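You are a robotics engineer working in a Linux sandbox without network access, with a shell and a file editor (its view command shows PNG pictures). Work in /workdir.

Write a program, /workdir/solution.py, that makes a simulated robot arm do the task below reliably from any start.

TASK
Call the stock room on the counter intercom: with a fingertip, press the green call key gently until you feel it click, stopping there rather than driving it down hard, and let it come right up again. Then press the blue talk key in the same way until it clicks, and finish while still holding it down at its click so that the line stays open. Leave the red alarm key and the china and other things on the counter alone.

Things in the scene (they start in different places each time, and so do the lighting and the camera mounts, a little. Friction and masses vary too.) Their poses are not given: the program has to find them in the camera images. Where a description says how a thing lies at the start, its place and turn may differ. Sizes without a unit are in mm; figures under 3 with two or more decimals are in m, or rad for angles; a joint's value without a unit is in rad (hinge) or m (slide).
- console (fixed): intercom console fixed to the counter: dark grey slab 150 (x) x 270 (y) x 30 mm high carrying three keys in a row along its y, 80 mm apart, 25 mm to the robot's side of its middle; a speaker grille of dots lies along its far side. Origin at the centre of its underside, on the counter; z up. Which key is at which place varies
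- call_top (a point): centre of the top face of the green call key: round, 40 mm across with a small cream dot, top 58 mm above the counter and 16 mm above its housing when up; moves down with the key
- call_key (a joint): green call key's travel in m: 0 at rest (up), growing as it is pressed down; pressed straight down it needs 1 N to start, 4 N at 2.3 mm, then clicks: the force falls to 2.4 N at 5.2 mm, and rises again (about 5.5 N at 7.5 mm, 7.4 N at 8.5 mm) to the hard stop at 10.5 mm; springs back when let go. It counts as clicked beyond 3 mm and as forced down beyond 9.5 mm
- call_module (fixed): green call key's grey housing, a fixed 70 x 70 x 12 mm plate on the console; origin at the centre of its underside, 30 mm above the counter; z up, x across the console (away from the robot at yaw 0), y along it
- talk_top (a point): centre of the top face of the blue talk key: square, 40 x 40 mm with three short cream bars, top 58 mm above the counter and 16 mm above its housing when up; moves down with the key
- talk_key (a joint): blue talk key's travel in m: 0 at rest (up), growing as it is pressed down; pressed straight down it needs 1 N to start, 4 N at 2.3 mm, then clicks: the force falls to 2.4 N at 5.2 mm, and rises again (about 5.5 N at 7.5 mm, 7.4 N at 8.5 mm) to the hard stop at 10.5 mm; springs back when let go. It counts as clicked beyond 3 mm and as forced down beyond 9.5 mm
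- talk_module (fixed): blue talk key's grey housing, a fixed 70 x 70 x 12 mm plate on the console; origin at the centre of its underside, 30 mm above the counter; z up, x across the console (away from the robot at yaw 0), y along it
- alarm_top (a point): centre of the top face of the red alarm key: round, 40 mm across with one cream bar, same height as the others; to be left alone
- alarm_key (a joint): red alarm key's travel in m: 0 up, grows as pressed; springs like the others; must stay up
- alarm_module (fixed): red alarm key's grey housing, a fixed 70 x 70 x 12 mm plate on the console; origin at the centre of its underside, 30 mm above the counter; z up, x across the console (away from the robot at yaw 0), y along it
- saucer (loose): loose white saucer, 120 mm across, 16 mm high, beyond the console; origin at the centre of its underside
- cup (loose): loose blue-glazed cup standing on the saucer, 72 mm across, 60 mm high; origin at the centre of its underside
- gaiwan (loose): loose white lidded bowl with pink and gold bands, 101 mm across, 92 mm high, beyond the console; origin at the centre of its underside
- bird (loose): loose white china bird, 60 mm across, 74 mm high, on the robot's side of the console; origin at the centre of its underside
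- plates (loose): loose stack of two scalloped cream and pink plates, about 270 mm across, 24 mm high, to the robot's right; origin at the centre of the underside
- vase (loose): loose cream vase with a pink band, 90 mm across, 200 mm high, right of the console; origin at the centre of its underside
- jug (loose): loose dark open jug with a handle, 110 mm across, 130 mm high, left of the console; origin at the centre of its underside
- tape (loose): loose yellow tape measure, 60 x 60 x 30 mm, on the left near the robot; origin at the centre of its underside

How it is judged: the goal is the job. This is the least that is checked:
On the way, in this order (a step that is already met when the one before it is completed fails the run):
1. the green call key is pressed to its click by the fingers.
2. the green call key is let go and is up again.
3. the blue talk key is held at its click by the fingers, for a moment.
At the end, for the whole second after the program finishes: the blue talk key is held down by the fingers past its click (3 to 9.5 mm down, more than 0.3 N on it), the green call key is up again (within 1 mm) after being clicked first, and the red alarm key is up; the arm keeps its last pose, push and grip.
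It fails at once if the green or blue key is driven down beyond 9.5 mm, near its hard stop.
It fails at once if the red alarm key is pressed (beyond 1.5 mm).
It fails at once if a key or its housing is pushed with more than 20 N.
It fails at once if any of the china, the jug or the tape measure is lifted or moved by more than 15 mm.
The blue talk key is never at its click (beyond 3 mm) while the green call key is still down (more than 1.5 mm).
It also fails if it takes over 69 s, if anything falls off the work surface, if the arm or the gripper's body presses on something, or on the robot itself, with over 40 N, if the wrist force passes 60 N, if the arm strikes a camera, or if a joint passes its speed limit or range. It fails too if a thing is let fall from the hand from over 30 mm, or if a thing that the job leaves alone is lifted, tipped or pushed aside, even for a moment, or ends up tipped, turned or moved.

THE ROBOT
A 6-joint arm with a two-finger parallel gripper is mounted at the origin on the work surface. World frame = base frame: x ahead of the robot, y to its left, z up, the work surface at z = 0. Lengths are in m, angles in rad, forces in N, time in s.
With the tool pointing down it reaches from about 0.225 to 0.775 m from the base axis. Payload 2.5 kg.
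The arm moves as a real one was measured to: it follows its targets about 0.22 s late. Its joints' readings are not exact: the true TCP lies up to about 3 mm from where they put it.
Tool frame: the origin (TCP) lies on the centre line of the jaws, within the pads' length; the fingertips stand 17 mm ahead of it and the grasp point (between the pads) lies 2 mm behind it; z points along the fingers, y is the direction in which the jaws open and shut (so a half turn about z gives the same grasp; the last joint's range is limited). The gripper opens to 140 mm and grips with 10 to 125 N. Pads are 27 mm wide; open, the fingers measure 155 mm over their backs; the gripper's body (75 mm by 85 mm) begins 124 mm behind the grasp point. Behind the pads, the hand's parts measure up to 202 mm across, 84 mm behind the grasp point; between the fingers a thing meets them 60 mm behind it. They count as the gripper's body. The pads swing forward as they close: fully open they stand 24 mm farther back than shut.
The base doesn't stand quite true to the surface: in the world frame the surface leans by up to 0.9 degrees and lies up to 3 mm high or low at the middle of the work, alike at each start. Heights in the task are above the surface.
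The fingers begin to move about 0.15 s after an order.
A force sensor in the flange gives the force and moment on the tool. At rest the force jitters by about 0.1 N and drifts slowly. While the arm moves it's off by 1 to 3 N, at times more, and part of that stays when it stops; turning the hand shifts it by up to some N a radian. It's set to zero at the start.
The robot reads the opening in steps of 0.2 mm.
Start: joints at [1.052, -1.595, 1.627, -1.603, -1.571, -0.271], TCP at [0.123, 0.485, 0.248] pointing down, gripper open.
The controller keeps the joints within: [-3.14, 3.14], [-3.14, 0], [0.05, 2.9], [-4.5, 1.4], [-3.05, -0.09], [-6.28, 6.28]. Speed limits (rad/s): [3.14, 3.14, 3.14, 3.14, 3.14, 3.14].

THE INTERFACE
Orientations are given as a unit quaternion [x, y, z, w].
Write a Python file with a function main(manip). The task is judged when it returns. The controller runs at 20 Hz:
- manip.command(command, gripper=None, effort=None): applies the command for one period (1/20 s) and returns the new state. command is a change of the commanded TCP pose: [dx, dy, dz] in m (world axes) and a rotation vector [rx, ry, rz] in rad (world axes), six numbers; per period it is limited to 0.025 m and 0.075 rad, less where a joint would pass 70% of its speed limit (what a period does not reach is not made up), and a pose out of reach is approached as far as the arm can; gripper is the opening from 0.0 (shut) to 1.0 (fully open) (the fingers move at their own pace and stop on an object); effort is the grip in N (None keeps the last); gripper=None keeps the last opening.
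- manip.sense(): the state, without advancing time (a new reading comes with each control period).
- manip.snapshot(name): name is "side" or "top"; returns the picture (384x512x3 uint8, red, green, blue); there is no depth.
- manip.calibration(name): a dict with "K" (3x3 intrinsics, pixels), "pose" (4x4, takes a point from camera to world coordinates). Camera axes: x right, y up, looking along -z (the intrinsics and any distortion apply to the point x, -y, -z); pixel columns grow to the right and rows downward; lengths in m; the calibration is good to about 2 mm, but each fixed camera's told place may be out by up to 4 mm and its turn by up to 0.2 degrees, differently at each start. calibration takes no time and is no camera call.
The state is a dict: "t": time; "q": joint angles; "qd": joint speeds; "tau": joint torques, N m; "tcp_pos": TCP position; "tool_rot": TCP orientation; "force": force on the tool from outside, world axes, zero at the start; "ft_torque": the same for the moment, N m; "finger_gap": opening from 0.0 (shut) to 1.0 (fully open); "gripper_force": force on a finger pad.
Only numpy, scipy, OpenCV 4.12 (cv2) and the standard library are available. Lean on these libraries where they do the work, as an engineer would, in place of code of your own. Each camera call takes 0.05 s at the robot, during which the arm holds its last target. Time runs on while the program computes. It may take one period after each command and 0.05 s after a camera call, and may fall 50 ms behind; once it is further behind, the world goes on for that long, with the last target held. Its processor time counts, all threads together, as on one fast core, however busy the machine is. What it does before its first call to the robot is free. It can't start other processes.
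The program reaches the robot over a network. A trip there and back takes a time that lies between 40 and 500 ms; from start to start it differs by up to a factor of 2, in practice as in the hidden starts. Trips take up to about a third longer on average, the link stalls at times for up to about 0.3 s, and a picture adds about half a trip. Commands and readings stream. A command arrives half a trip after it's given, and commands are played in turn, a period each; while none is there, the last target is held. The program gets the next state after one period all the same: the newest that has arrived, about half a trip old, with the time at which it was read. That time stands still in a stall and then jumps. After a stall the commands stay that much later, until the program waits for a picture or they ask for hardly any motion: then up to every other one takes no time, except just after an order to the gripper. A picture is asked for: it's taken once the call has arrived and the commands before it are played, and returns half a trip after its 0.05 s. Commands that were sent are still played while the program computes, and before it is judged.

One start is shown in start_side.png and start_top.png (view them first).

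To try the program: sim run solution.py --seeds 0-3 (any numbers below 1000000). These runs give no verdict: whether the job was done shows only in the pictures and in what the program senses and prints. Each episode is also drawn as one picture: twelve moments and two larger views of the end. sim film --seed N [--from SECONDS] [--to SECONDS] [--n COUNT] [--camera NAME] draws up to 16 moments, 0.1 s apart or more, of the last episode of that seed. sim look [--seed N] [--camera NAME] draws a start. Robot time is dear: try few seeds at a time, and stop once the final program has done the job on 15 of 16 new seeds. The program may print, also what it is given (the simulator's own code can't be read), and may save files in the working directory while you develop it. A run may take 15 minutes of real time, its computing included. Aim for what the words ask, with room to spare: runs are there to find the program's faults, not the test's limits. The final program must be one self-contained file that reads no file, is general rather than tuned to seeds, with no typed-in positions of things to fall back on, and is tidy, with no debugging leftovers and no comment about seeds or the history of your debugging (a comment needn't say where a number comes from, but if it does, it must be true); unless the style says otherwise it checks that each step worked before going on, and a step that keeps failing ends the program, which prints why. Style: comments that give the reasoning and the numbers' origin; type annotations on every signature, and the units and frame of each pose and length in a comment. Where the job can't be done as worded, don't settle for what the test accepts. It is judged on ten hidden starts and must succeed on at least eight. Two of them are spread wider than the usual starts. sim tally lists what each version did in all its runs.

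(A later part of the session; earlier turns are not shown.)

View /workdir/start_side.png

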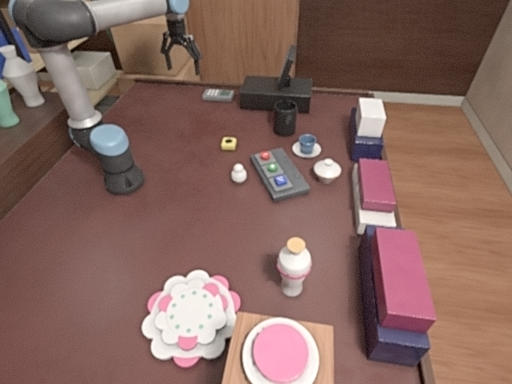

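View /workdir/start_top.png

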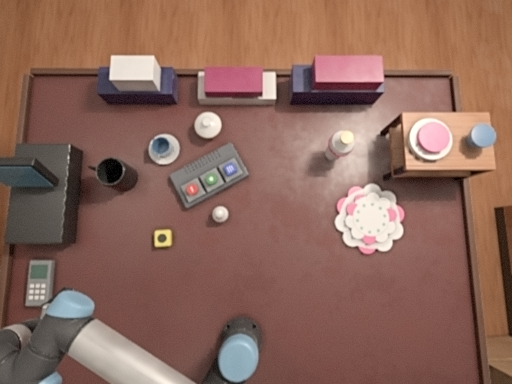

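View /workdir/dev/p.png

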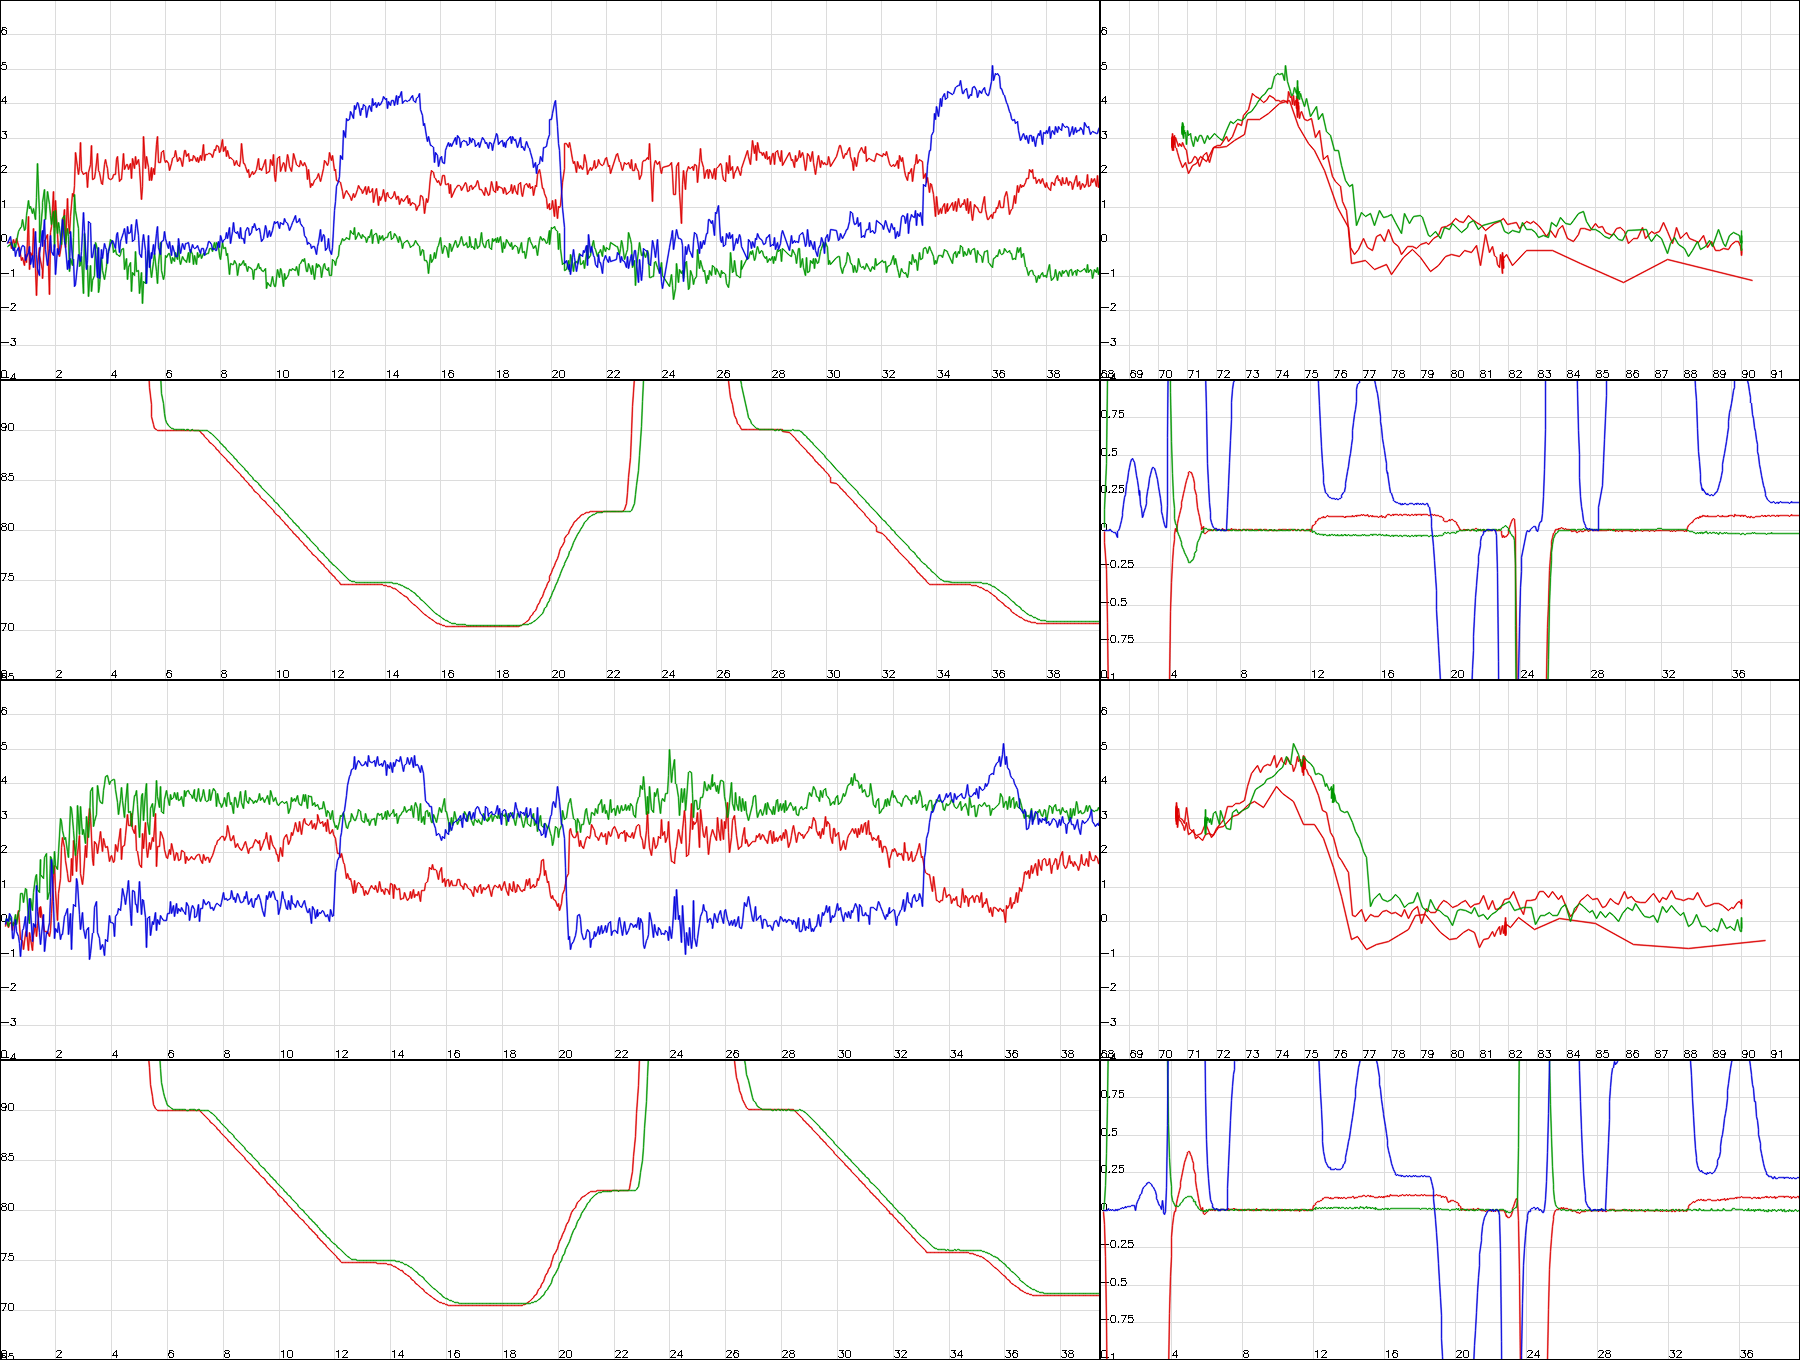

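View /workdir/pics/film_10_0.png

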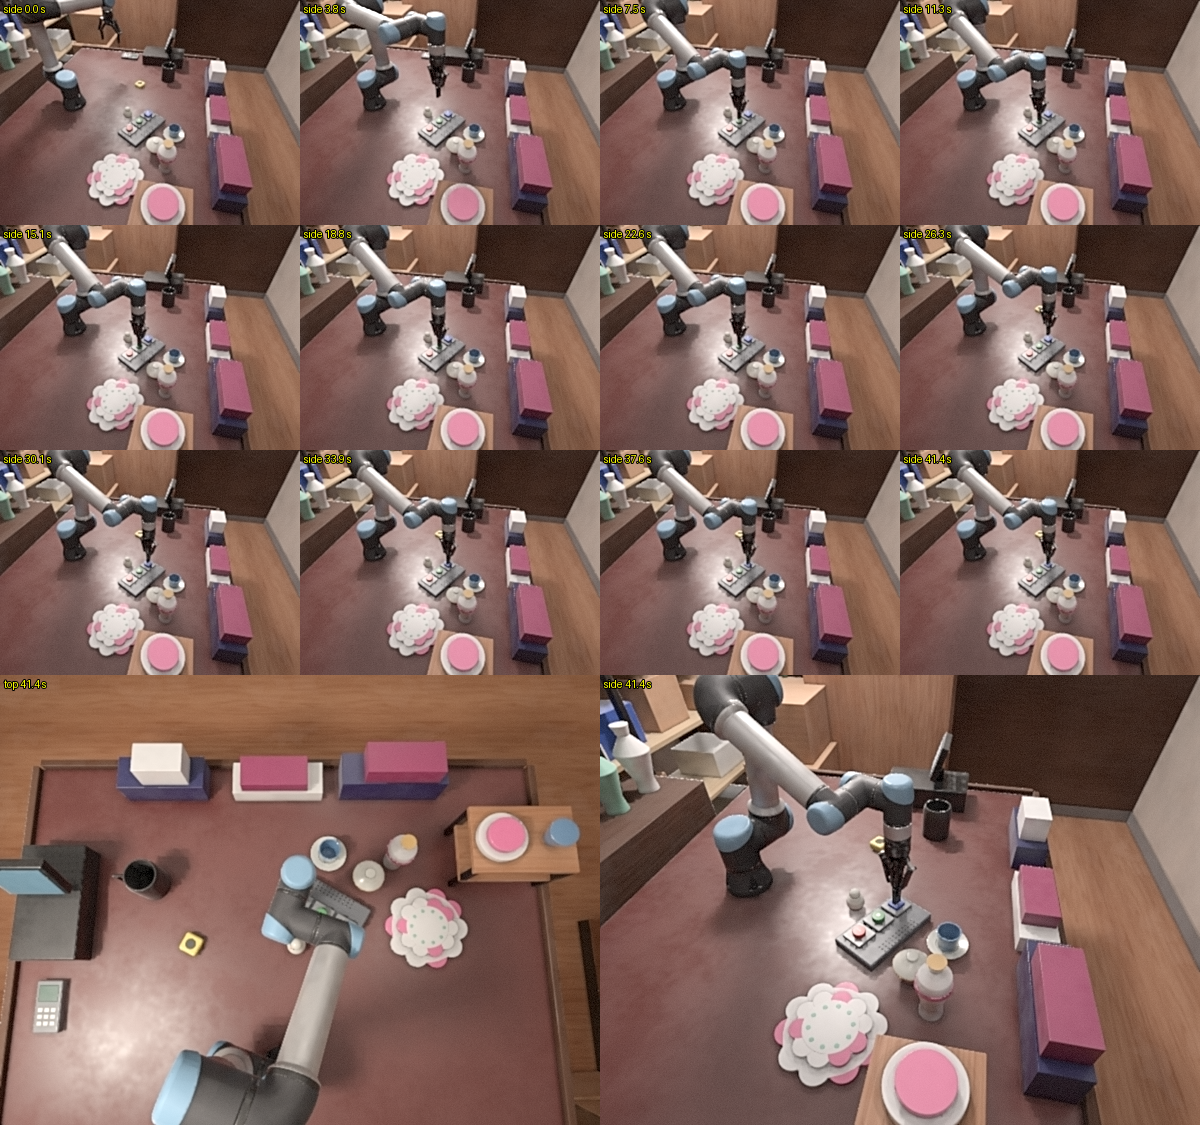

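```bash
cd /workdir; cat > solution.py <<'E'
"""Call the stock room: click the green key, let it up, then hold the blue key at its click.

The top camera gives the keys' places on the counter. Their height is known to
only about 10 mm, more than the 6.5 mm between "clicked" and "forced down", so
it is found by touch: the shut fingertips creep down, the key's force curve is
fitted to what the wrist feels, and the hand stops in the dip after the click.

Lengths are in m, angles in rad, forces in N and times in s. Positions are in
the world (base) frame unless a comment says otherwise.
"""
from __future__ import annotations

import itertools
from typing import Any

import cv2
import numpy as np
from scipy.interpolate import PchipInterpolator
from scipy.spatial.transform import Rotation

# ---- The keys, from the task description ----
KEY_HEIGHT = 0.058  # m, top faces above the counter
KEY_PITCH = 0.080  # m, between neighbours in the row
KEY_RADIUS = 0.020  # m, half the width of a top face
PEAK_TRAVEL = 0.0023  # m down, where the force peaks and the key clicks
DIP_TRAVEL = 0.0052  # m down, where the force is least: 2.2 mm past "clicked", 4.3 mm short of "forced"
KEY_FORCE = PchipInterpolator(  # N, against travel in m
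    [0.0, PEAK_TRAVEL, DIP_TRAVEL, 0.0075, 0.0085], [1.0, 4.0, 2.4, 5.5, 7.4])

# ---- Finding them ----
COLOURS = ("red", "green", "blue")  # in the order of the picture's channels
CELL = 0.002  # m per cell of the plan view, about half a camera pixel
PLAN_ORIGIN = np.array([0.2, -0.5])  # m, world x, y of the plan view's first cell
PLAN_SHAPE = (300, 500)  # cells along world x, y: the counter ahead of the robot, out to its reach
MIN_SCORE = 5.0  # grey levels; the weakest key (green) was measured at 19 or more
ROW_TOLERANCE = 0.008  # m, about two camera pixels

# ---- Moving ----
PERIOD = 0.05  # s, of the controller
GRIP = 40.0  # N, keeps the two fingertips together as one tip
NOMINAL_TOUCH = KEY_HEIGHT + 0.017  # m, TCP z at first touch: the tips stand 17 mm ahead of the TCP
HEIGHT_DOUBT = 0.011  # m: counter 3 mm, joint readings 3 mm, a 0.9 degree lean over 0.3 m 5 mm
HOVER_Z = NOMINAL_TOUCH + HEIGHT_DOUBT + 0.004  # m, TCP z; leaves 4 mm in which to read the sensor's zero
FLOOR_Z = NOMINAL_TOUCH - HEIGHT_DOUBT - 0.003  # m, TCP z; by here even the lowest key is past its peak
CROSSING_Z = NOMINAL_TOUCH + 0.040  # m, TCP z between keys; the tips then clear the 74 mm bird as well
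TRAVEL_SPEED = 0.2  # m/s, mean speed of free moves
TURN_SPEED = 0.5  # rad/s, mean; the peak (x 1.9) is within the controller's 1.5 rad/s
CREEP_SPEED = 0.003  # m/s; at this pace the force zero was measured to wander by only about 0.5 N
MAX_LEAD = 0.003  # m that a creep may command beyond the last reading, however late the link is
ARRIVED = 0.0005  # m; the arm was measured to yield about 0.25 mm under a key's force
SETTLE_TIMEOUT = 4.0  # s, several times the worst link delay plus stall plus arm lag
CREEP_TIMEOUT = 20.0  # s, twice what the whole creep from hover to floor takes

# ---- Feeling ----
CONTACT_FORCE = 1.8  # N, well above the zero's wander and well below the 4 N peak
MAX_FORCE = 8.0  # N, twice the peak: whatever pushes back this hard is not a key at its click
MIN_CLICK_DROP = 0.6  # N, of the 1.6 N by which the force falls from peak to dip
MIN_HOLD_FORCE = 1.0  # N, of the 2.4 N in the dip
ATTEMPTS = 3


class StepFailed(Exception):
    """A step's check did not pass; the message says why."""


def plan_view(image: np.ndarray, calibration: dict[str, Any]) -> np.ndarray:
    """Resample a picture onto the plane of the key tops (rows: world x, columns: world y)."""
    xy = PLAN_ORIGIN + CELL * np.moveaxis(np.indices(PLAN_SHAPE), 0, -1)
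    world = np.dstack([xy, np.full(PLAN_SHAPE, KEY_HEIGHT)])
    pose = np.asarray(calibration["pose"])  # camera to world, m
    optical = (world - pose[:3, 3]) @ pose[:3, :3] * [1, -1, -1]  # m, camera frame with z ahead
    pixels = optical @ np.asarray(calibration["K"]).T
    return cv2.remap(image, (pixels[..., :2] / pixels[..., 2:]).astype(np.float32), None, cv2.INTER_LINEAR)


def key_candidates(view: np.ndarray, channel: int) -> list[tuple[np.ndarray, float]]:
    """The best key-sized spots of one colour in a plan view, as (world x, y in m; score)."""
    # A channel's excess over the other two is zero on grey and on white glare.
    view = view.astype(np.float32)
    excess = np.maximum(view[..., channel] - np.delete(view, channel, axis=2).max(axis=2), 0)

    # A key is a coloured face within a grey ring: its housing, which reaches 35 mm from the centre.
    half = round(0.034 / CELL)
    radius = CELL * np.hypot(*np.mgrid[-half:half + 1, -half:half + 1])  # m
    face, ring = radius <= KEY_RADIUS, (radius >= 0.026) & (radius <= 0.034)
    score = cv2.filter2D(excess, -1, face / face.sum() - ring / ring.sum())

    reach = round(KEY_RADIUS / CELL)
    is_peak = (score == cv2.dilate(score, np.ones((2 * reach + 1,) * 2, np.uint8))) & (score > MIN_SCORE)
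    candidates = []
    for peak in np.argwhere(is_peak)[np.argsort(-score[is_peak])[:8]]:
        # The cream markings flatten a peak, so take the centroid of its upper half.
        height = float(score[tuple(peak)])
        low, high = np.maximum(peak - reach, 0), peak + reach + 1
        moments = cv2.moments(np.maximum(score[low[0]:high[0], low[1]:high[1]] - height / 2, 0))
        centre = low + np.array([moments["m01"], moments["m10"]]) / moments["m00"]
        candidates.append((PLAN_ORIGIN + CELL * centre, height))
    return candidates


def match_row(view: np.ndarray) -> dict[str, np.ndarray] | None:
    """Each key's world x, y (m) by colour, or None if the plan view shows no row of three.

    Asking for all three, evenly spaced in any order, rules out the blue cup and the pink china.
    """
    best, best_score = None, 0.0
    for trio in itertools.product(*(key_candidates(view, channel) for channel in range(3))):
        places, scores = map(np.array, zip(*trio))
        gaps = np.sort(np.linalg.norm(places - np.roll(places, 1, axis=0), axis=1))  # m
        if np.abs(gaps - KEY_PITCH * np.array([1, 1, 2])).max() < ROW_TOLERANCE and scores.prod() > best_score:
            best, best_score = dict(zip(COLOURS, places)), scores.prod()
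    return best


def find_keys(manip: Any) -> dict[str, np.ndarray]:
    """Each key's world x, y (m). The top camera is used as its view hardly depends on their height."""
    for _ in range(ATTEMPTS):
        keys = match_row(plan_view(manip.snapshot("top"), manip.calibration("top")))
        if keys is not None:
            return keys
    raise StepFailed("the top camera shows no row of a red, a green and a blue key")


def pressing_orientation(keys: dict[str, np.ndarray]) -> Rotation:
    """Tool to world: pointing down, with the hand's narrow side (tool x) along the row.

    The tall things (vase, jug) stand off the row's ends; the china beside it is lower than the knuckles.
    """
    along = keys["blue"] - keys["green"]
    along *= np.sign(along[1])  # of the two ways round, the one nearer the start pose
    return Rotation.from_euler("xz", [np.pi, np.arctan2(along[1], along[0])])


class Arm:
    """The robot with its fingers shut, and the pose commanded so far."""

    def __init__(self, manip: Any) -> None:
        self.manip = manip
        self.state = manip.sense()
        self.target = np.array(self.state["tcp_pos"])  # m, commanded TCP position
        self.orientation = Rotation.from_quat(self.state["tool_rot"])  # commanded, tool to world

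    def step(self, shift: np.ndarray, turn: np.ndarray | None = None) -> None:
        """For one period, shift (m) and turn (rotation vector, rad) the target, both in world axes."""
        turn = np.zeros(3) if turn is None else turn
        self.state = self.manip.command(np.r_[shift, turn], gripper=0.0, effort=GRIP)
        self.target = self.target + shift

    def is_at(self, position: np.ndarray) -> bool:
        """Whether the last reading has the TCP at a position (m)."""
        return bool(np.linalg.norm(self.state["tcp_pos"] - position) < ARRIVED)

    def move(self, position: np.ndarray, orientation: Rotation | None = None) -> None:
        """Take the TCP straight to a position (m) and orientation (tool to world); check it arrives."""
        orientation = self.orientation if orientation is None else orientation
        shift = position - self.target
        turn = (orientation * self.orientation.inv()).as_rotvec()
        duration = max(np.linalg.norm(shift) / TRAVEL_SPEED, np.linalg.norm(turn) / TURN_SPEED) + 0.5
        u = np.linspace(0.0, 1.0, round(duration / PERIOD) + 1)
        for share in np.diff(u**3 * (10 - 15 * u + 6 * u**2)):  # minimum jerk
            self.step(share * shift, share * turn)
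        self.orientation = orientation
        for _ in range(round(SETTLE_TIMEOUT / PERIOD)):
            if self.is_at(position):
                return
            self.step(np.zeros(3))
        raise StepFailed(f"the arm stopped at {self.state['tcp_pos'].round(4)}, short of {position.round(4)}")

    def creep(self, z: float) -> bool:
        """Creep for one period towards TCP height z (m); True once the readings show it there.

        Readings may be a second behind the commands. Staying within MAX_LEAD of the last one means that
        a key first felt 1 to 2 mm down has not yet been commanded past its dip.
        """
        seen = self.state["tcp_pos"][2]
        lowest = min(seen - MAX_LEAD, self.target[2])
        change = np.clip(max(z, lowest) - self.target[2], -CREEP_SPEED * PERIOD, CREEP_SPEED * PERIOD)
        self.step(np.array([0.0, 0.0, change]))
        return self.is_at(np.r_[self.target[:2], z])


class Stroke:
    """Upward force (N) against TCP height (m) during one slow stroke, down or up.

    Both come from the same reading, so the link's delay does not skew the curve. The sensor's zero
    shifts with every move, so only differences within one stroke are used.
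    """

    def __init__(self) -> None:
        self.z = np.empty(0)
        self.force = np.empty(0)
        self.last_time = -np.inf

    def add(self, state: dict[str, Any]) -> None:
        """Record a reading, unless a stalled link is repeating the last one."""
        if state["t"] > self.last_time:
            self.last_time = state["t"]
            self.z = np.append(self.z, state["tcp_pos"][2])
            self.force = np.append(self.force, state["force"][2])

    def recent_rise(self) -> float:
        """How far the force (N) is above what it was 2 to 5 mm higher up, or else at the start."""
        above = self.z - self.z[-1]
        earlier = self.force[(above > 0.002) & (above < 0.005)]
        zero = np.median(earlier if earlier.size >= 5 else self.force[:10])
        return float(np.median(self.force[-3:]) - zero)

    def fit_touch(self, guess: float) -> float:
        """TCP height (m) at which the tips meet the key when it is up, within 3 mm of a guess (m).

        This is a least-squares fit of the key's curve with a free zero. The step at first touch makes
        the cost jump, so heights are tried 0.05 mm apart rather than descending a gradient.
        """
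        near = self.z < guess + 0.005
        heights = guess + np.linspace(-0.003, 0.003, 121)
        travel = heights[:, None] - self.z[near]
        model = np.where(travel > 0, KEY_FORCE(np.clip(travel, 0.0, KEY_FORCE.x[-1])), 0.0)
        return float(heights[np.argmin(np.var(self.force[near] - model, axis=1))])

    def levels(self, touch: float) -> tuple[float, float, float]:
        """Mean force (N) clear of the key, at its peak and in its dip, given the touch height (m)."""
        levels = []
        for centre, half_width in ((-0.002, 0.0015), (PEAK_TRAVEL, 0.0007), (DIP_TRAVEL, 0.0007)):  # m of travel
            inside = np.abs(touch - self.z - centre) < half_width
            if not inside.any():
                raise StepFailed("the readings do not cover the key's stroke")
            levels.append(float(self.force[inside].mean()))
        return levels[0], levels[1], levels[2]


def press(arm: Arm) -> float:
    """From hovering, press the key below to its click and stay there; return the touch height (TCP z, m)."""
    stroke = Stroke()
    felt_at = None  # m, TCP z at which the key was first felt
    for _ in range(round(CREEP_TIMEOUT / PERIOD)):
        stroke.add(arm.state)
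        rise = stroke.recent_rise()
        if rise > MAX_FORCE:
            raise StepFailed(f"met {rise:.1f} N, too much for a key")
        if felt_at is None and rise > CONTACT_FORCE:
            felt_at = stroke.z[-1]
        if felt_at is None:
            if arm.creep(FLOOR_Z):
                raise StepFailed("felt no key")
        else:
            touch = stroke.fit_touch(felt_at)
            if arm.creep(touch - DIP_TRAVEL):
                break
    else:
        raise StepFailed("the press did not finish in time")

    # Dwell for half a second: this makes it a firm press and averages the jitter in the dip.
    for _ in range(round(0.5 / PERIOD)):
        arm.step(np.zeros(3))
        stroke.add(arm.state)
    free, peak, dip = stroke.levels(touch)
    if peak - dip < MIN_CLICK_DROP or dip - free < MIN_HOLD_FORCE:
        raise StepFailed(f"felt no click (peak {peak - free:.1f} N, then {dip - free:.1f} N)")
    print(f"clicked: {peak - free:.1f} N fell to {dip - free:.1f} N, {1000 * (touch - stroke.z[-1]):.1f} mm down")
    return touch


def release(arm: Arm, touch: float) -> None:
    """Ease off a held key, and check that it follows the tips up to its touch height (TCP z, m)."""
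    stroke = Stroke()
    for _ in range(round(CREEP_TIMEOUT / PERIOD)):
        stroke.add(arm.state)
        if arm.creep(touch + 0.004):
            break
    else:
        raise StepFailed("the release did not finish in time")

    # A key that springs back retraces its curve; one that sticks stops pushing early.
    left_at = stroke.fit_touch(touch)
    free, peak, _ = stroke.levels(left_at)
    if peak - free < CONTACT_FORCE or touch - left_at > 0.001:  # "up" is within 1 mm
        raise StepFailed("the key did not come right up")
    print(f"up again: it followed the tips to within {1000 * abs(touch - left_at):.1f} mm of its top")


def work_key(arm: Arm, name: str, place: np.ndarray, hold: bool) -> None:
    """Click the key at world x, y `place` (m), then either keep holding it or let it up and lift clear."""
    arm.move(np.r_[place, arm.target[2]])
    for _ in range(ATTEMPTS):
        arm.move(np.r_[place, HOVER_Z])
        print(f"pressing the {name} key")
        try:
            touch = press(arm)
            if not hold:
                release(arm, touch)
                arm.move(np.r_[place, CROSSING_Z])
            return
        except StepFailed as failure:
            print(f"{name} key: {failure}")
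    arm.move(np.r_[place, CROSSING_Z])
    raise StepFailed(f"the {name} key failed {ATTEMPTS} times")


def main(manip: Any) -> None:
    """Click and release the green call key, then finish holding the blue talk key at its click."""
    try:
        keys = find_keys(manip)
        arm = Arm(manip)
        # Cross at the start height: the shut tips are then 231 mm up, above even the 200 mm vase.
        arm.move(np.r_[keys["green"], arm.target[2]], pressing_orientation(keys))
        if arm.state["finger_gap"] > 0.03:  # about 4 mm
            raise StepFailed("the fingers did not shut")
        work_key(arm, "green call", keys["green"], hold=False)
        work_key(arm, "blue talk", keys["blue"], hold=True)
        print("the line is open: holding the talk key")
    except StepFailed as failure:
        print(f"stopped: {failure}")
E
cat > dev/t2.py <<'E'
import sys; sys.path[:0]=['.','dev']
import solution as S, vis, pickle, glob, cv2, numpy as np
D=pickle.load(open(sorted(glob.glob('dev/g_*.pkl'))[0],'rb')); e=[]
for f in sorted(glob.glob('dev/top_*.png')):
    im=cv2.imread(f)[...,::-1].copy(); k=S.match_row(S.plan_view(im,D['top_c'])); b,_=vis.find(im,D['top_c'])
    e.append(np.abs(np.array(list(k.values()))-b[1]).max())
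print(max(e), S.pressing_orientation(k).as_matrix().round(2))
E
python3 dev/t2.py
cat > dev/wrap.py <<'E'

_main=main
def main(m):
    log=[]
    class W:
        def __getattr__(s,n): return getattr(m,n)
        def command(s,c,**k):
            st=m.command(c,**k); log.append(np.r_[st["t"],c[:3],st["tcp_pos"],st["force"]]); return st
    _main(W()); L=np.array(log); np.save("/workdir/dev/run_%d_%d.npy"%(L[-1,4]*1e3,L[-1,5]*1e3),L)
E
cat solution.py dev/wrap.py > dev/logged.py; sim run dev/logged.py --seeds 2,103,114,132
```

```text
5.551115123125783e-17 [[-0.04  1.    0.  ]
 [ 1.    0.04  0.  ]
 [ 0.    0.   -1.  ]]
seed 2: ran (29.4 s, 0.07 s of it while the program computed)
  peaks (forces smoothed over 0.04 s; joint_speed as a share of its limit): {'wrist_N': 4.29, 'joint_speed': 0.27}
  printed:
    pressing the green call key
    clicked: 4.1 N fell to 2.7 N, 5.0 mm down
    up again: it followed the tips to within 0.0 mm of its top
    pressing the blue talk key
    clicked: 3.6 N fell to 2.4 N, 5.0 mm down
    the line is open: holding the talk key
seed 103: ran (29.27 s, 0.07 s of it while the program computed)
  peaks (forces smoothed over 0.04 s; joint_speed as a share of its limit): {'wrist_N': 4.38, 'joint_speed': 0.38}
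  printed:
    pressing the green call key
    clicked: 3.7 N fell to 2.5 N, 5.0 mm down
    up again: it followed the tips to within 0.1 mm of its top
    pressing the blue talk key
    clicked: 4.0 N fell to 2.0 N, 5.0 mm down
    the line is open: holding the talk key
seed 114: ran (29.67 s, 0.07 s of it while the program computed)
  peaks (forces smoothed over 0.04 s; joint_speed as a share of its limit): {'wrist_N': 4.31, 'joint_speed': 0.3}
  printed:
    pressing the green call key
    clicked: 4.2 N fell to 2.8 N, 5.0 mm down
    up again: it followed the tips to within 0.3 mm of its top
    pressing the blue talk key
    clicked: 4.2 N fell to 2.2 N, 5.0 mm down
    the line is open: holding the talk key
seed 132: ran (28.65 s, 0.07 s of it while the program computed)
  peaks (forces smoothed over 0.04 s; joint_speed as a share of its limit): {'wrist_N': 4.39, 'joint_speed': 0.45}
  printed:
    pressing the green call key
    clicked: 3.6 N fell to 2.8 N, 5.1 mm down
    up again: it followed the tips to within 0.0 mm of its top
    pressing the blue talk key
    clicked: 4.1 N fell to 2.2 N, 5.0 mm down
    the line is open: holding the talk key
seed 2 drawn, picture: /workdir/pics/film_14_2.png
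seed 103 drawn, picture: /workdir/pics/film_14_103.png
seed 114 drawn, picture: /workdir/pics/film_14_114.png
seed 132 drawn, picture: /workdir/pics/film_14_132.png
4 run
```

View /workdir/pics/film_14_114.png

View /workdir/pics/film_14_132.png

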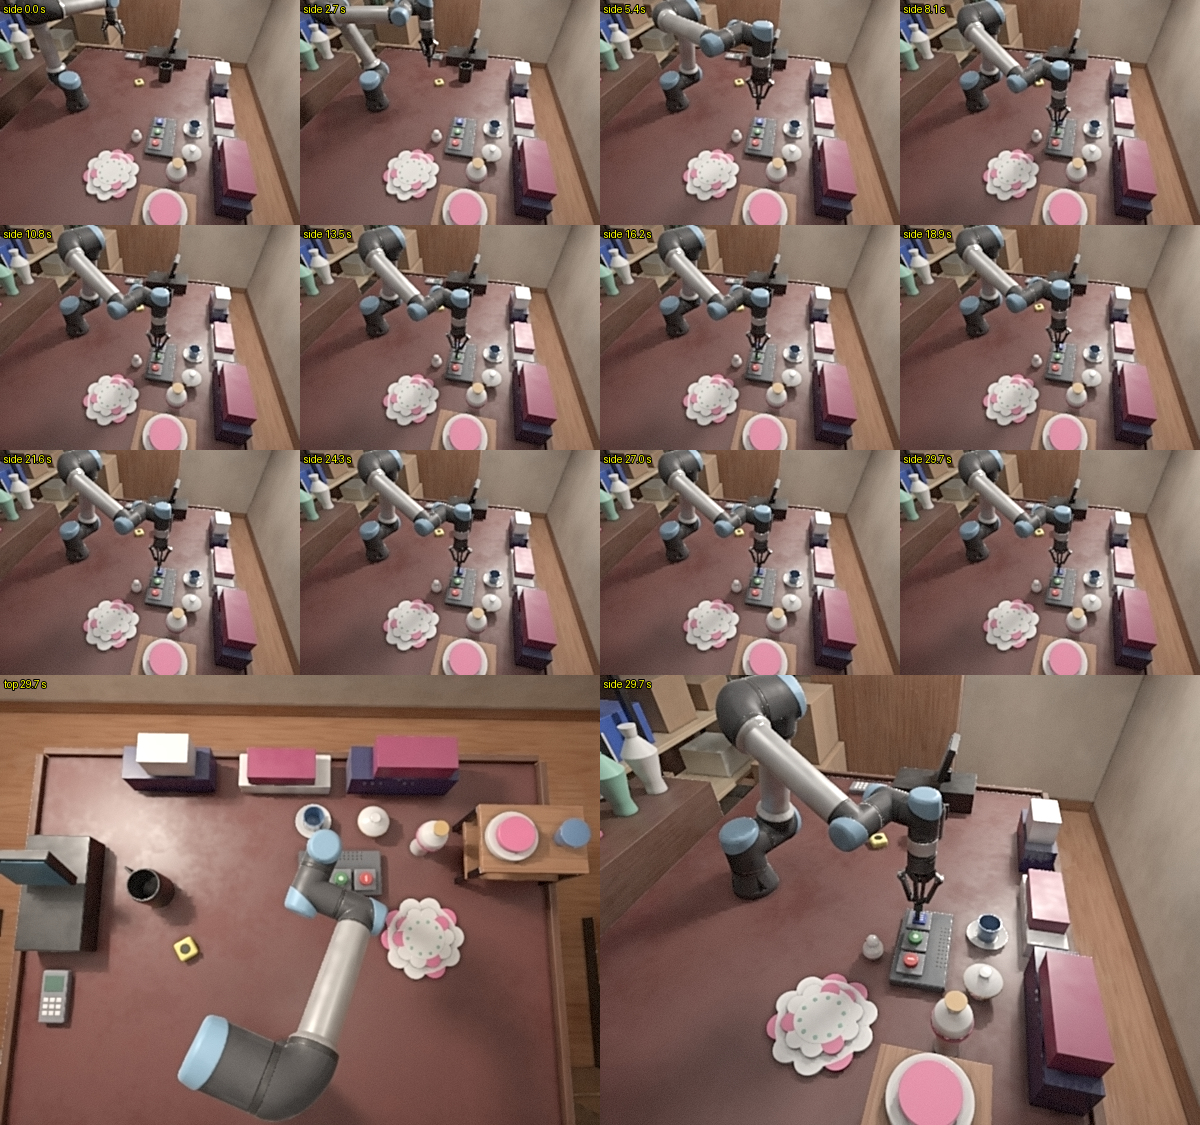

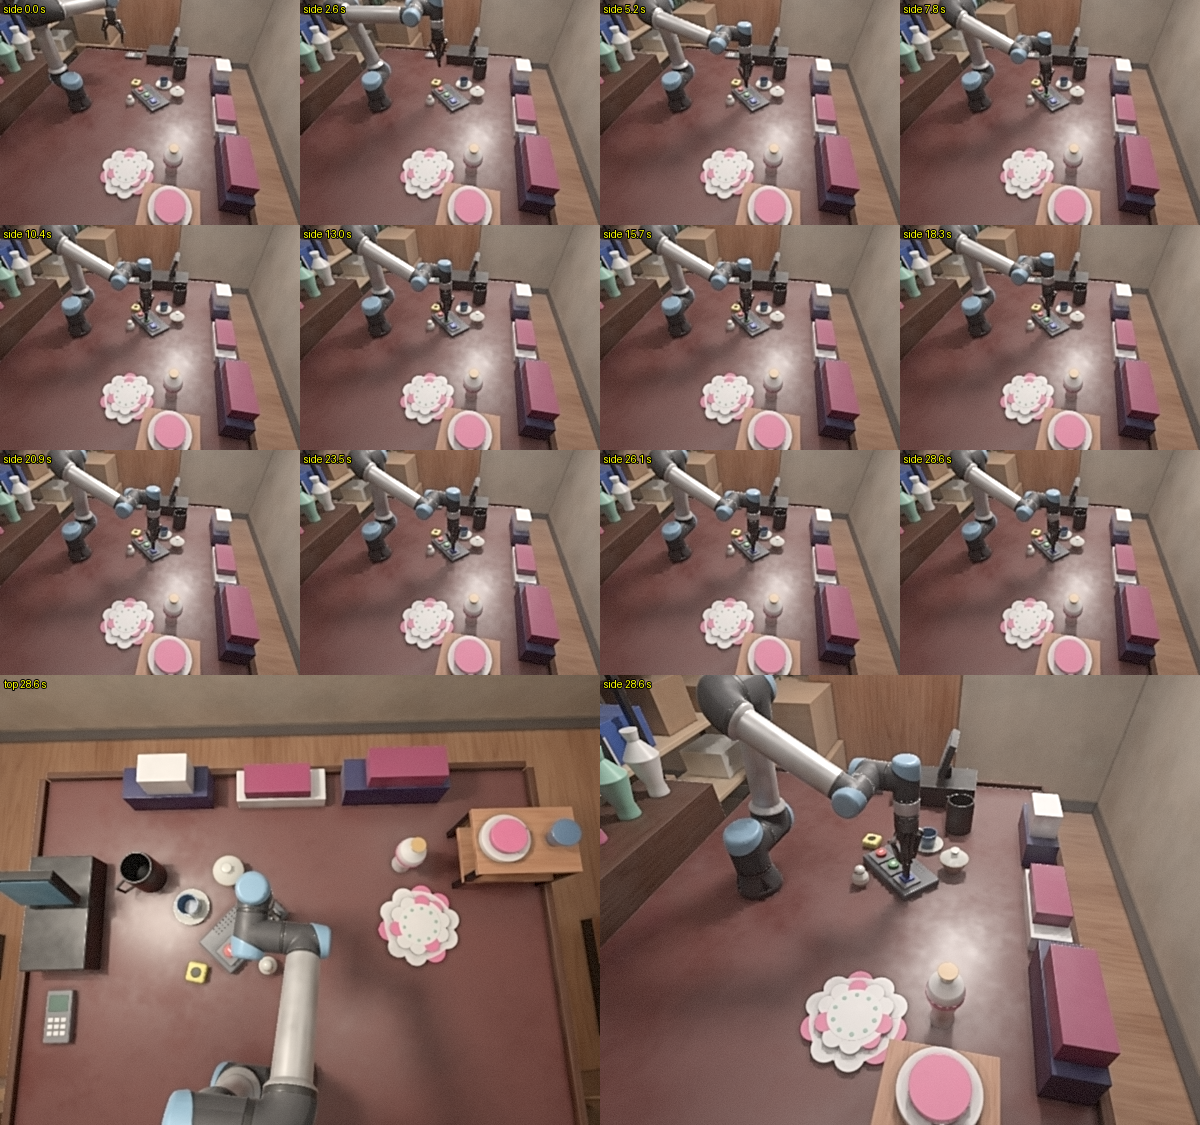

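```bash
cd /workdir; sed -i 's/# Dwell for half a second: this makes it a firm press and averages the jitter in the dip./# Dwell for half a second, so that the click registers and the jitter in the dip averages out./; s/was measured at 19 or more/was measured at about 19 or more/' solution.py
cp solution.py dev/fault.py; cat >> dev/fault.py <<'E'
_p=press; _n=[0]
def press(arm):
    t=_p(arm); _n[0]+=1
    if _n[0]%2: raise StepFailed("injected fault")
    return t
E
sim run dev/fault.py --seeds 3; sim run solution.py --seeds 5000-5007
```

```text
seed 3: ran (45.41 s, 0.06 s of it while the program computed)
  peaks (forces smoothed over 0.04 s; joint_speed as a share of its limit): {'wrist_N': 4.35, 'joint_speed': 0.33}
  printed:
    pressing the green call key
    clicked: 3.8 N fell to 2.3 N, 5.0 mm down
    green call key: injected fault
    pressing the green call key
    clicked: 3.8 N fell to 2.6 N, 5.0 mm down
    up again: it followed the tips to within 0.1 mm of its top
    pressing the blue talk key
    clicked: 3.6 N fell to 2.5 N, 5.0 mm down
    blue talk key: injected fault
    pressing the blue talk key
    clicked: 3.7 N fell to 2.5 N, 5.0 mm down
    the line is open: holding the talk key
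seed 3 drawn, picture: /workdir/pics/film_15_3.png
1 run
seed 5000: ran (29.36 s, 0.07 s of it while the program computed)
  peaks (forces smoothed over 0.04 s; joint_speed as a share of its limit): {'wrist_N': 4.3, 'joint_speed': 0.22}
  printed:
    pressing the green call key
    clicked: 4.0 N fell to 2.3 N, 5.0 mm down
    up again: it followed the tips to within 0.0 mm of its top
    pressing the blue talk key
    clicked: 4.3 N fell to 2.5 N, 5.0 mm down
    the line is open: holding the talk key
seed 5001: ran (28.99 s, 0.07 s of it while the program computed)
  peaks (forces smoothed over 0.04 s; joint_speed as a share of its limit): {'wrist_N': 4.29, 'joint_speed': 0.25}
  printed:
    pressing the green call key
    clicked: 3.7 N fell to 2.4 N, 5.0 mm down
    up again: it followed the tips to within 0.3 mm of its top
    pressing the blue talk key
    clicked: 4.3 N fell to 2.9 N, 5.0 mm down
    the line is open: holding the talk key
seed 5002: ran (29.14 s, 0.06 s of it while the program computed)
  peaks (forces smoothed over 0.04 s; joint_speed as a share of its limit): {'wrist_N': 4.31, 'joint_speed': 0.2}
  printed:
    pressing the green call key
    clicked: 4.1 N fell to 2.7 N, 5.0 mm down
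    up again: it followed the tips to within 0.0 mm of its top
    pressing the blue talk key
    clicked: 4.0 N fell to 2.6 N, 5.0 mm down
    the line is open: holding the talk key
seed 5003: ran (29.56 s, 0.07 s of it while the program computed)
  peaks (forces smoothed over 0.04 s; joint_speed as a share of its limit): {'wrist_N': 4.3, 'joint_speed': 0.27}
  printed:
    pressing the green call key
    clicked: 3.9 N fell to 2.7 N, 5.0 mm down
    up again: it followed the tips to within 0.2 mm of its top
    pressing the blue talk key
    clicked: 3.9 N fell to 2.0 N, 5.0 mm down
    the line is open: holding the talk key
seed 5004: ran (28.79 s, 0.06 s of it while the program computed)
  peaks (forces smoothed over 0.04 s; joint_speed as a share of its limit): {'wrist_N': 4.31, 'joint_speed': 0.29}
  printed:
    pressing the green call key
    clicked: 4.3 N fell to 2.6 N, 5.0 mm down
    up again: it followed the tips to within 0.1 mm of its top
    pressing the blue talk key
    clicked: 3.9 N fell to 2.5 N, 5.0 mm down
    the line is open: holding the talk key
seed 5005: ran (29.43 s, 0.07 s of it while the program computed)
  peaks (forces smoothed over 0.04 s; joint_speed as a share of its limit): {'wrist_N': 4.38, 'joint_speed': 0.37}
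  printed:
    pressing the green call key
    clicked: 4.0 N fell to 2.6 N, 5.0 mm down
    up again: it followed the tips to within 0.2 mm of its top
    pressing the blue talk key
    clicked: 4.0 N fell to 2.3 N, 5.0 mm down
    the line is open: holding the talk key
seed 5006: ran (29.42 s, 0.06 s of it while the program computed)
  peaks (forces smoothed over 0.04 s; joint_speed as a share of its limit): {'wrist_N': 4.32, 'joint_speed': 0.27}
  printed:
    pressing the green call key
    clicked: 3.8 N fell to 2.3 N, 5.0 mm down
    up again: it followed the tips to within 0.1 mm of its top
    pressing the blue talk key
    clicked: 3.9 N fell to 2.7 N, 5.0 mm down
    the line is open: holding the talk key
seed 5007: ran (31.11 s, 0.05 s of it while the program computed)
  peaks (forces smoothed over 0.04 s; joint_speed as a share of its limit): {'wrist_N': 4.34, 'joint_speed': 0.36}
  printed:
    pressing the green call key
    clicked: 4.0 N fell to 2.9 N, 5.1 mm down
    up again: it followed the tips to within 0.0 mm of its top
    pressing the blue talk key
    clicked: 3.8 N fell to 2.1 N, 5.1 mm down
    the line is open: holding the talk key
seed 5000 drawn, picture: /workdir/pics/film_23_5000.png
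seed 5001 drawn, picture: /workdir/pics/film_23_5001.png
seed 5002 drawn, picture: /workdir/pics/film_23_5002.png
seed 5003 drawn, picture: /workdir/pics/film_23_5003.png
seed 5004 drawn, picture: /workdir/pics/film_23_5004.png
seed 5005 drawn, picture: /workdir/pics/film_23_5005.png
seed 5006 drawn, picture: /workdir/pics/film_23_5006.png
seed 5007 drawn, picture: /workdir/pics/film_23_5007.png
8 run
```

```bash
cd /workdir; sim run solution.py --seeds 5008-5015 | grep -v "pressing the"; sim tally; python3 - <<'E'
import cv2,glob,numpy as np
F=sorted(glob.glob('pics/film_*_50??.png'),key=lambda f:f[-8:])
T=[cv2.resize(cv2.imread(f)[675+110:675+350,600+190:600+470],None,fx=1.7,fy=1.7,interpolation=cv2.INTER_CUBIC) for f in F]
cv2.imwrite('dev/m.png',np.vstack([np.hstack(T[i:i+4]) for i in range(0,16,4)]))
E
```

View /workdir/dev/m.png

```text
seed 5008: ran (28.74 s, 0.07 s of it while the program computed)
  peaks (forces smoothed over 0.04 s; joint_speed as a share of its limit): {'wrist_N': 4.36, 'joint_speed': 0.35}
  printed:
    clicked: 3.7 N fell to 2.6 N, 5.1 mm down
    up again: it followed the tips to within 0.3 mm of its top
    clicked: 3.9 N fell to 2.8 N, 5.0 mm down
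    the line is open: holding the talk key
seed 5009: ran (28.87 s, 0.06 s of it while the program computed)
  peaks (forces smoothed over 0.04 s; joint_speed as a share of its limit): {'wrist_N': 4.34, 'joint_speed': 0.36}
  printed:
    clicked: 3.9 N fell to 2.2 N, 5.1 mm down
    up again: it followed the tips to within 0.0 mm of its top
    clicked: 4.5 N fell to 3.3 N, 5.1 mm down
    the line is open: holding the talk key
seed 5010: ran (29.3 s, 0.07 s of it while the program computed)
  peaks (forces smoothed over 0.04 s; joint_speed as a share of its limit): {'wrist_N': 4.32, 'joint_speed': 0.33}
  printed:
    clicked: 4.2 N fell to 2.2 N, 5.1 mm down
    up again: it followed the tips to within 0.0 mm of its top
    clicked: 4.0 N fell to 2.1 N, 5.1 mm down
    the line is open: holding the talk key
seed 5011: ran (29.47 s, 0.07 s of it while the program computed)
  peaks (forces smoothed over 0.04 s; joint_speed as a share of its limit): {'wrist_N': 4.35, 'joint_speed': 0.31}
  printed:
    clicked: 4.1 N fell to 2.6 N, 5.0 mm down
    up again: it followed the tips to within 0.0 mm of its top
    clicked: 3.6 N fell to 2.1 N, 5.0 mm down
    the line is open: holding the talk key
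seed 5012: ran (28.9 s, 0.05 s of it while the program computed)
  peaks (forces smoothed over 0.04 s; joint_speed as a share of its limit): {'wrist_N': 4.33, 'joint_speed': 0.36}
  printed:
    clicked: 4.3 N fell to 3.0 N, 5.0 mm down
    up again: it followed the tips to within 0.1 mm of its top
    clicked: 3.7 N fell to 2.2 N, 5.0 mm down
    the line is open: holding the talk key
seed 5013: ran (28.02 s, 0.06 s of it while the program computed)
  peaks (forces smoothed over 0.04 s; joint_speed as a share of its limit): {'wrist_N': 4.29, 'joint_speed': 0.26}
  printed:
    clicked: 4.2 N fell to 3.2 N, 5.0 mm down
    up again: it followed the tips to within 0.4 mm of its top
    clicked: 4.6 N fell to 3.0 N, 5.0 mm down
    the line is open: holding the talk key
seed 5014: ran (28.52 s, 0.07 s of it while the program computed)
  peaks (forces smoothed over 0.04 s; joint_speed as a share of its limit): {'wrist_N': 4.34, 'joint_speed': 0.22}
  printed:
    clicked: 4.1 N fell to 2.7 N, 5.0 mm down
    up again: it followed the tips to within 0.0 mm of its top
    clicked: 3.7 N fell to 1.9 N, 5.1 mm down
    the line is open: holding the talk key
seed 5015: ran (28.62 s, 0.07 s of it while the program computed)
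  peaks (forces smoothed over 0.04 s; joint_speed as a share of its limit): {'wrist_N': 4.31, 'joint_speed': 0.33}
  printed:
    clicked: 4.1 N fell to 2.6 N, 5.0 mm down
    up again: it followed the tips to within 0.0 mm of its top
    clicked: 3.8 N fell to 2.5 N, 5.0 mm down
    the line is open: holding the talk key
seed 5008 drawn, picture: /workdir/pics/film_31_5008.png
seed 5009 drawn, picture: /workdir/pics/film_31_5009.png
seed 5010 drawn, picture: /workdir/pics/film_31_5010.png
seed 5011 drawn, picture: /workdir/pics/film_31_5011.png
seed 5012 drawn, picture: /workdir/pics/film_31_5012.png
seed 5013 drawn, picture: /workdir/pics/film_31_5013.png
seed 5014 drawn, picture: /workdir/pics/film_31_5014.png
seed 5015 drawn, picture: /workdir/pics/film_31_5015.png
8 run
version 1, dev/grab.py: 8 runs, on seeds 0-7; peak wrist force 0 N, highest fall 0 mm, largest shift of a thing to be left alone 0 mm
version 2, dev/probe.py: 2 runs, on seeds 0-1; peak wrist force 4 N, highest fall 0 mm, largest shift of a thing to be left alone 0 mm
version 3, dev/logged.py: 4 runs, on seeds 2,103,114,132; peak wrist force 4 N, highest fall 0 mm, largest shift of a thing to be left alone 0 mm
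version 4, dev/fault.py: 1 runs, on seeds 3; peak wrist force 4 N, highest fall 0 mm, largest shift of a thing to be left alone 0 mm
version 5, solution.py as it stands: 16 runs, on seeds 5000-5015; peak wrist force 4 N, highest fall 0 mm, largest shift of a thing to be left alone 0 mm
```

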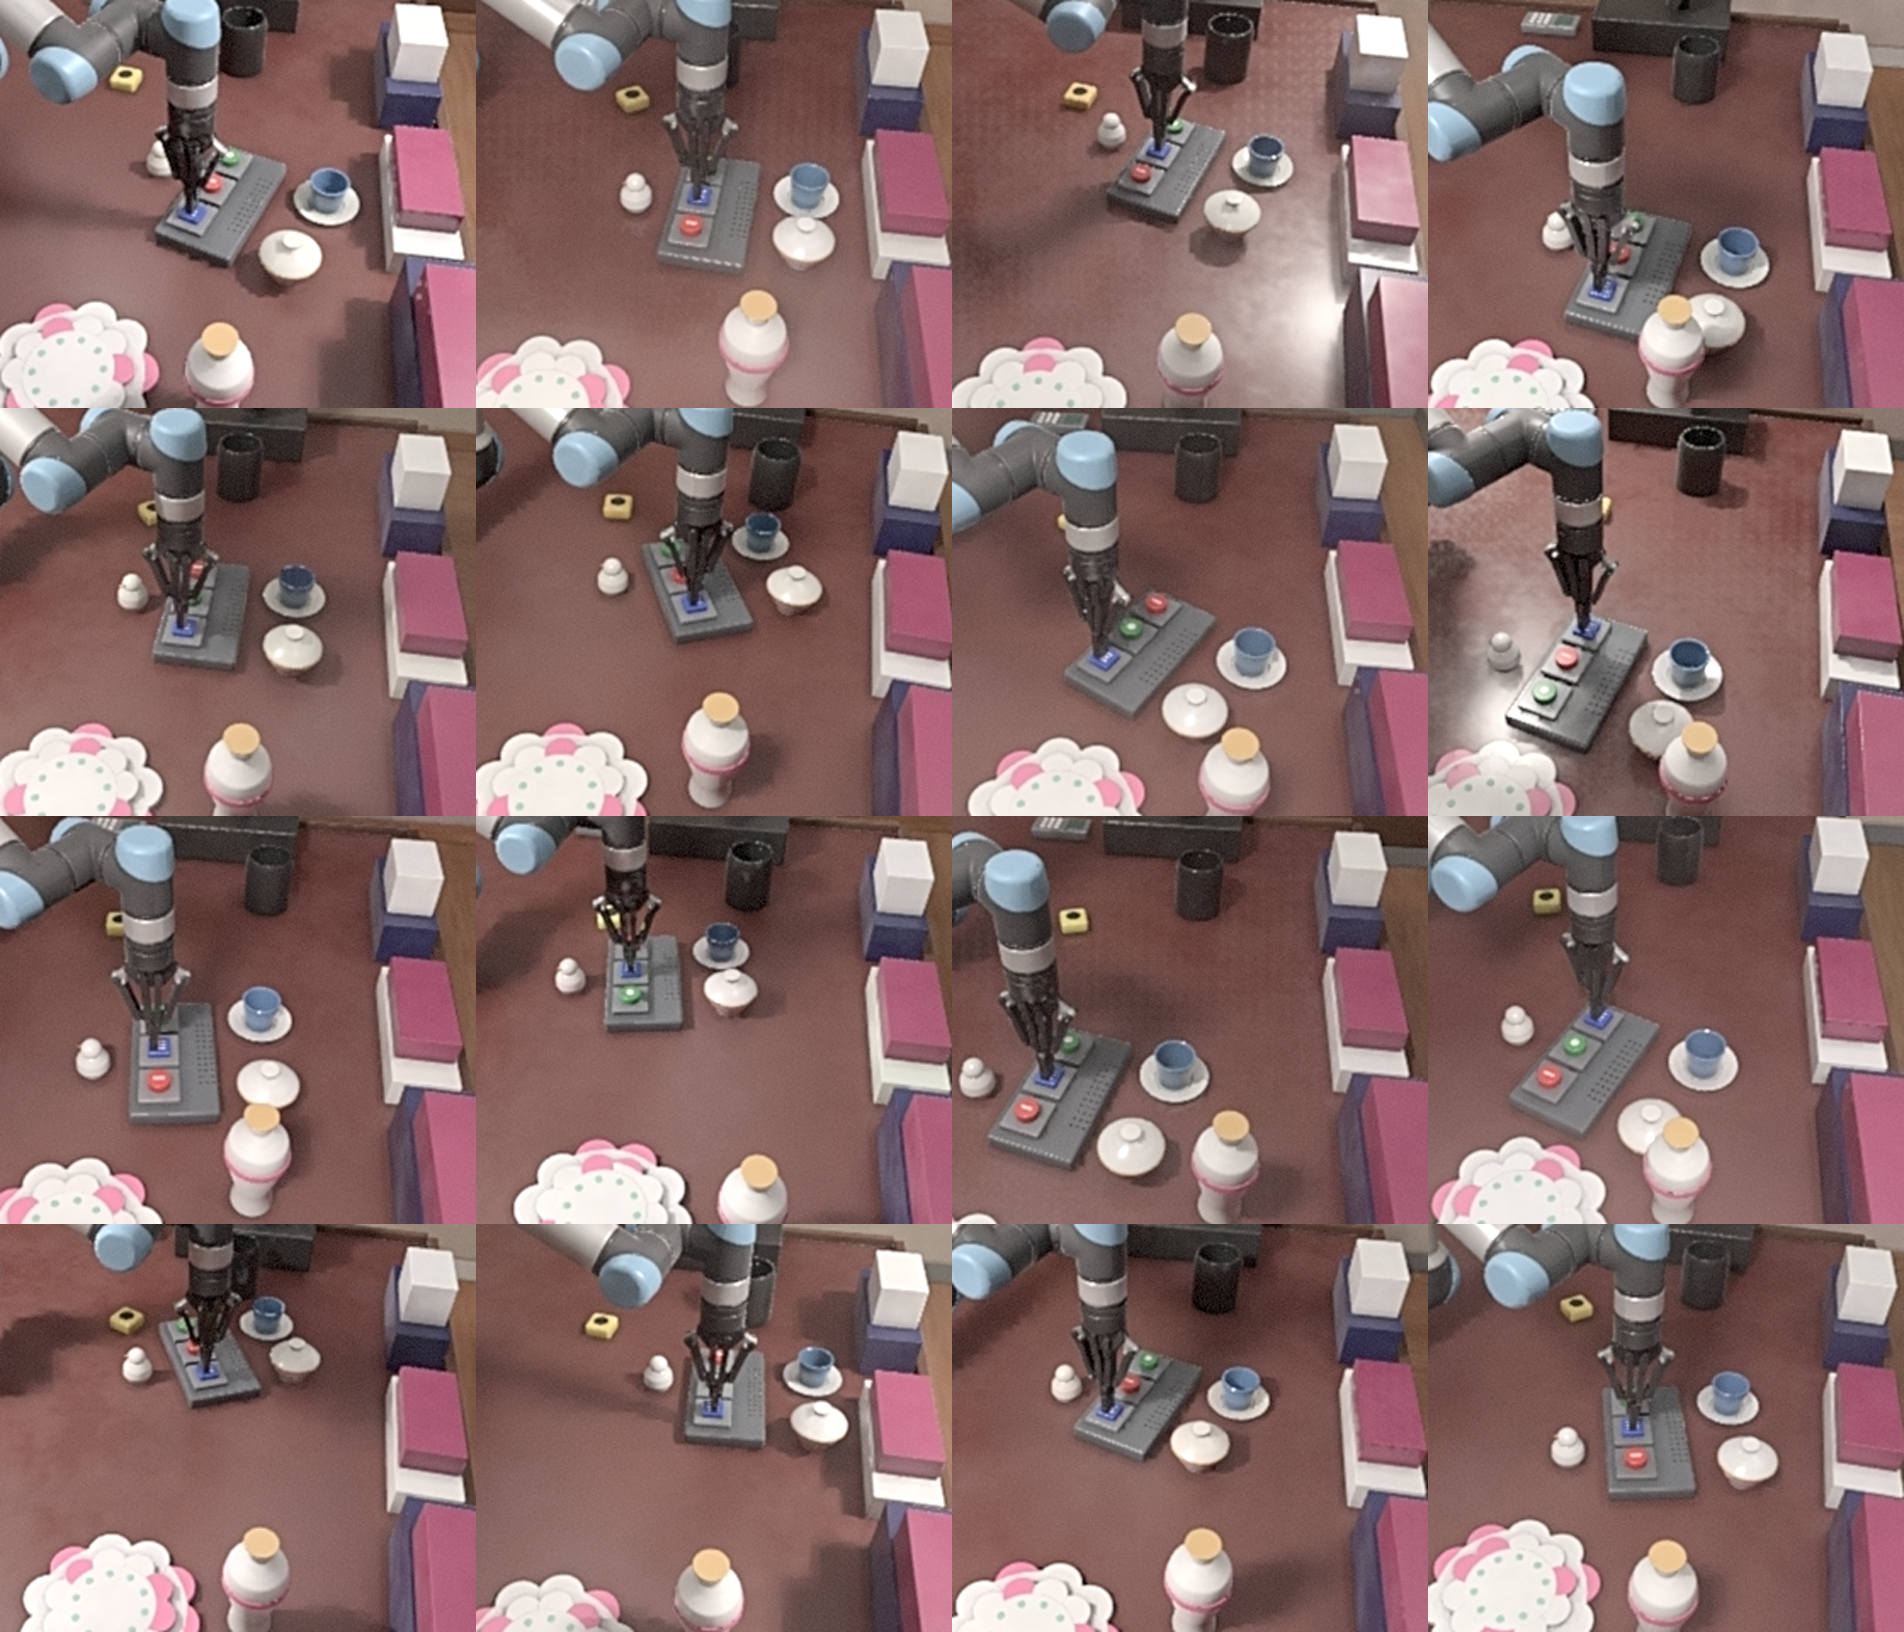

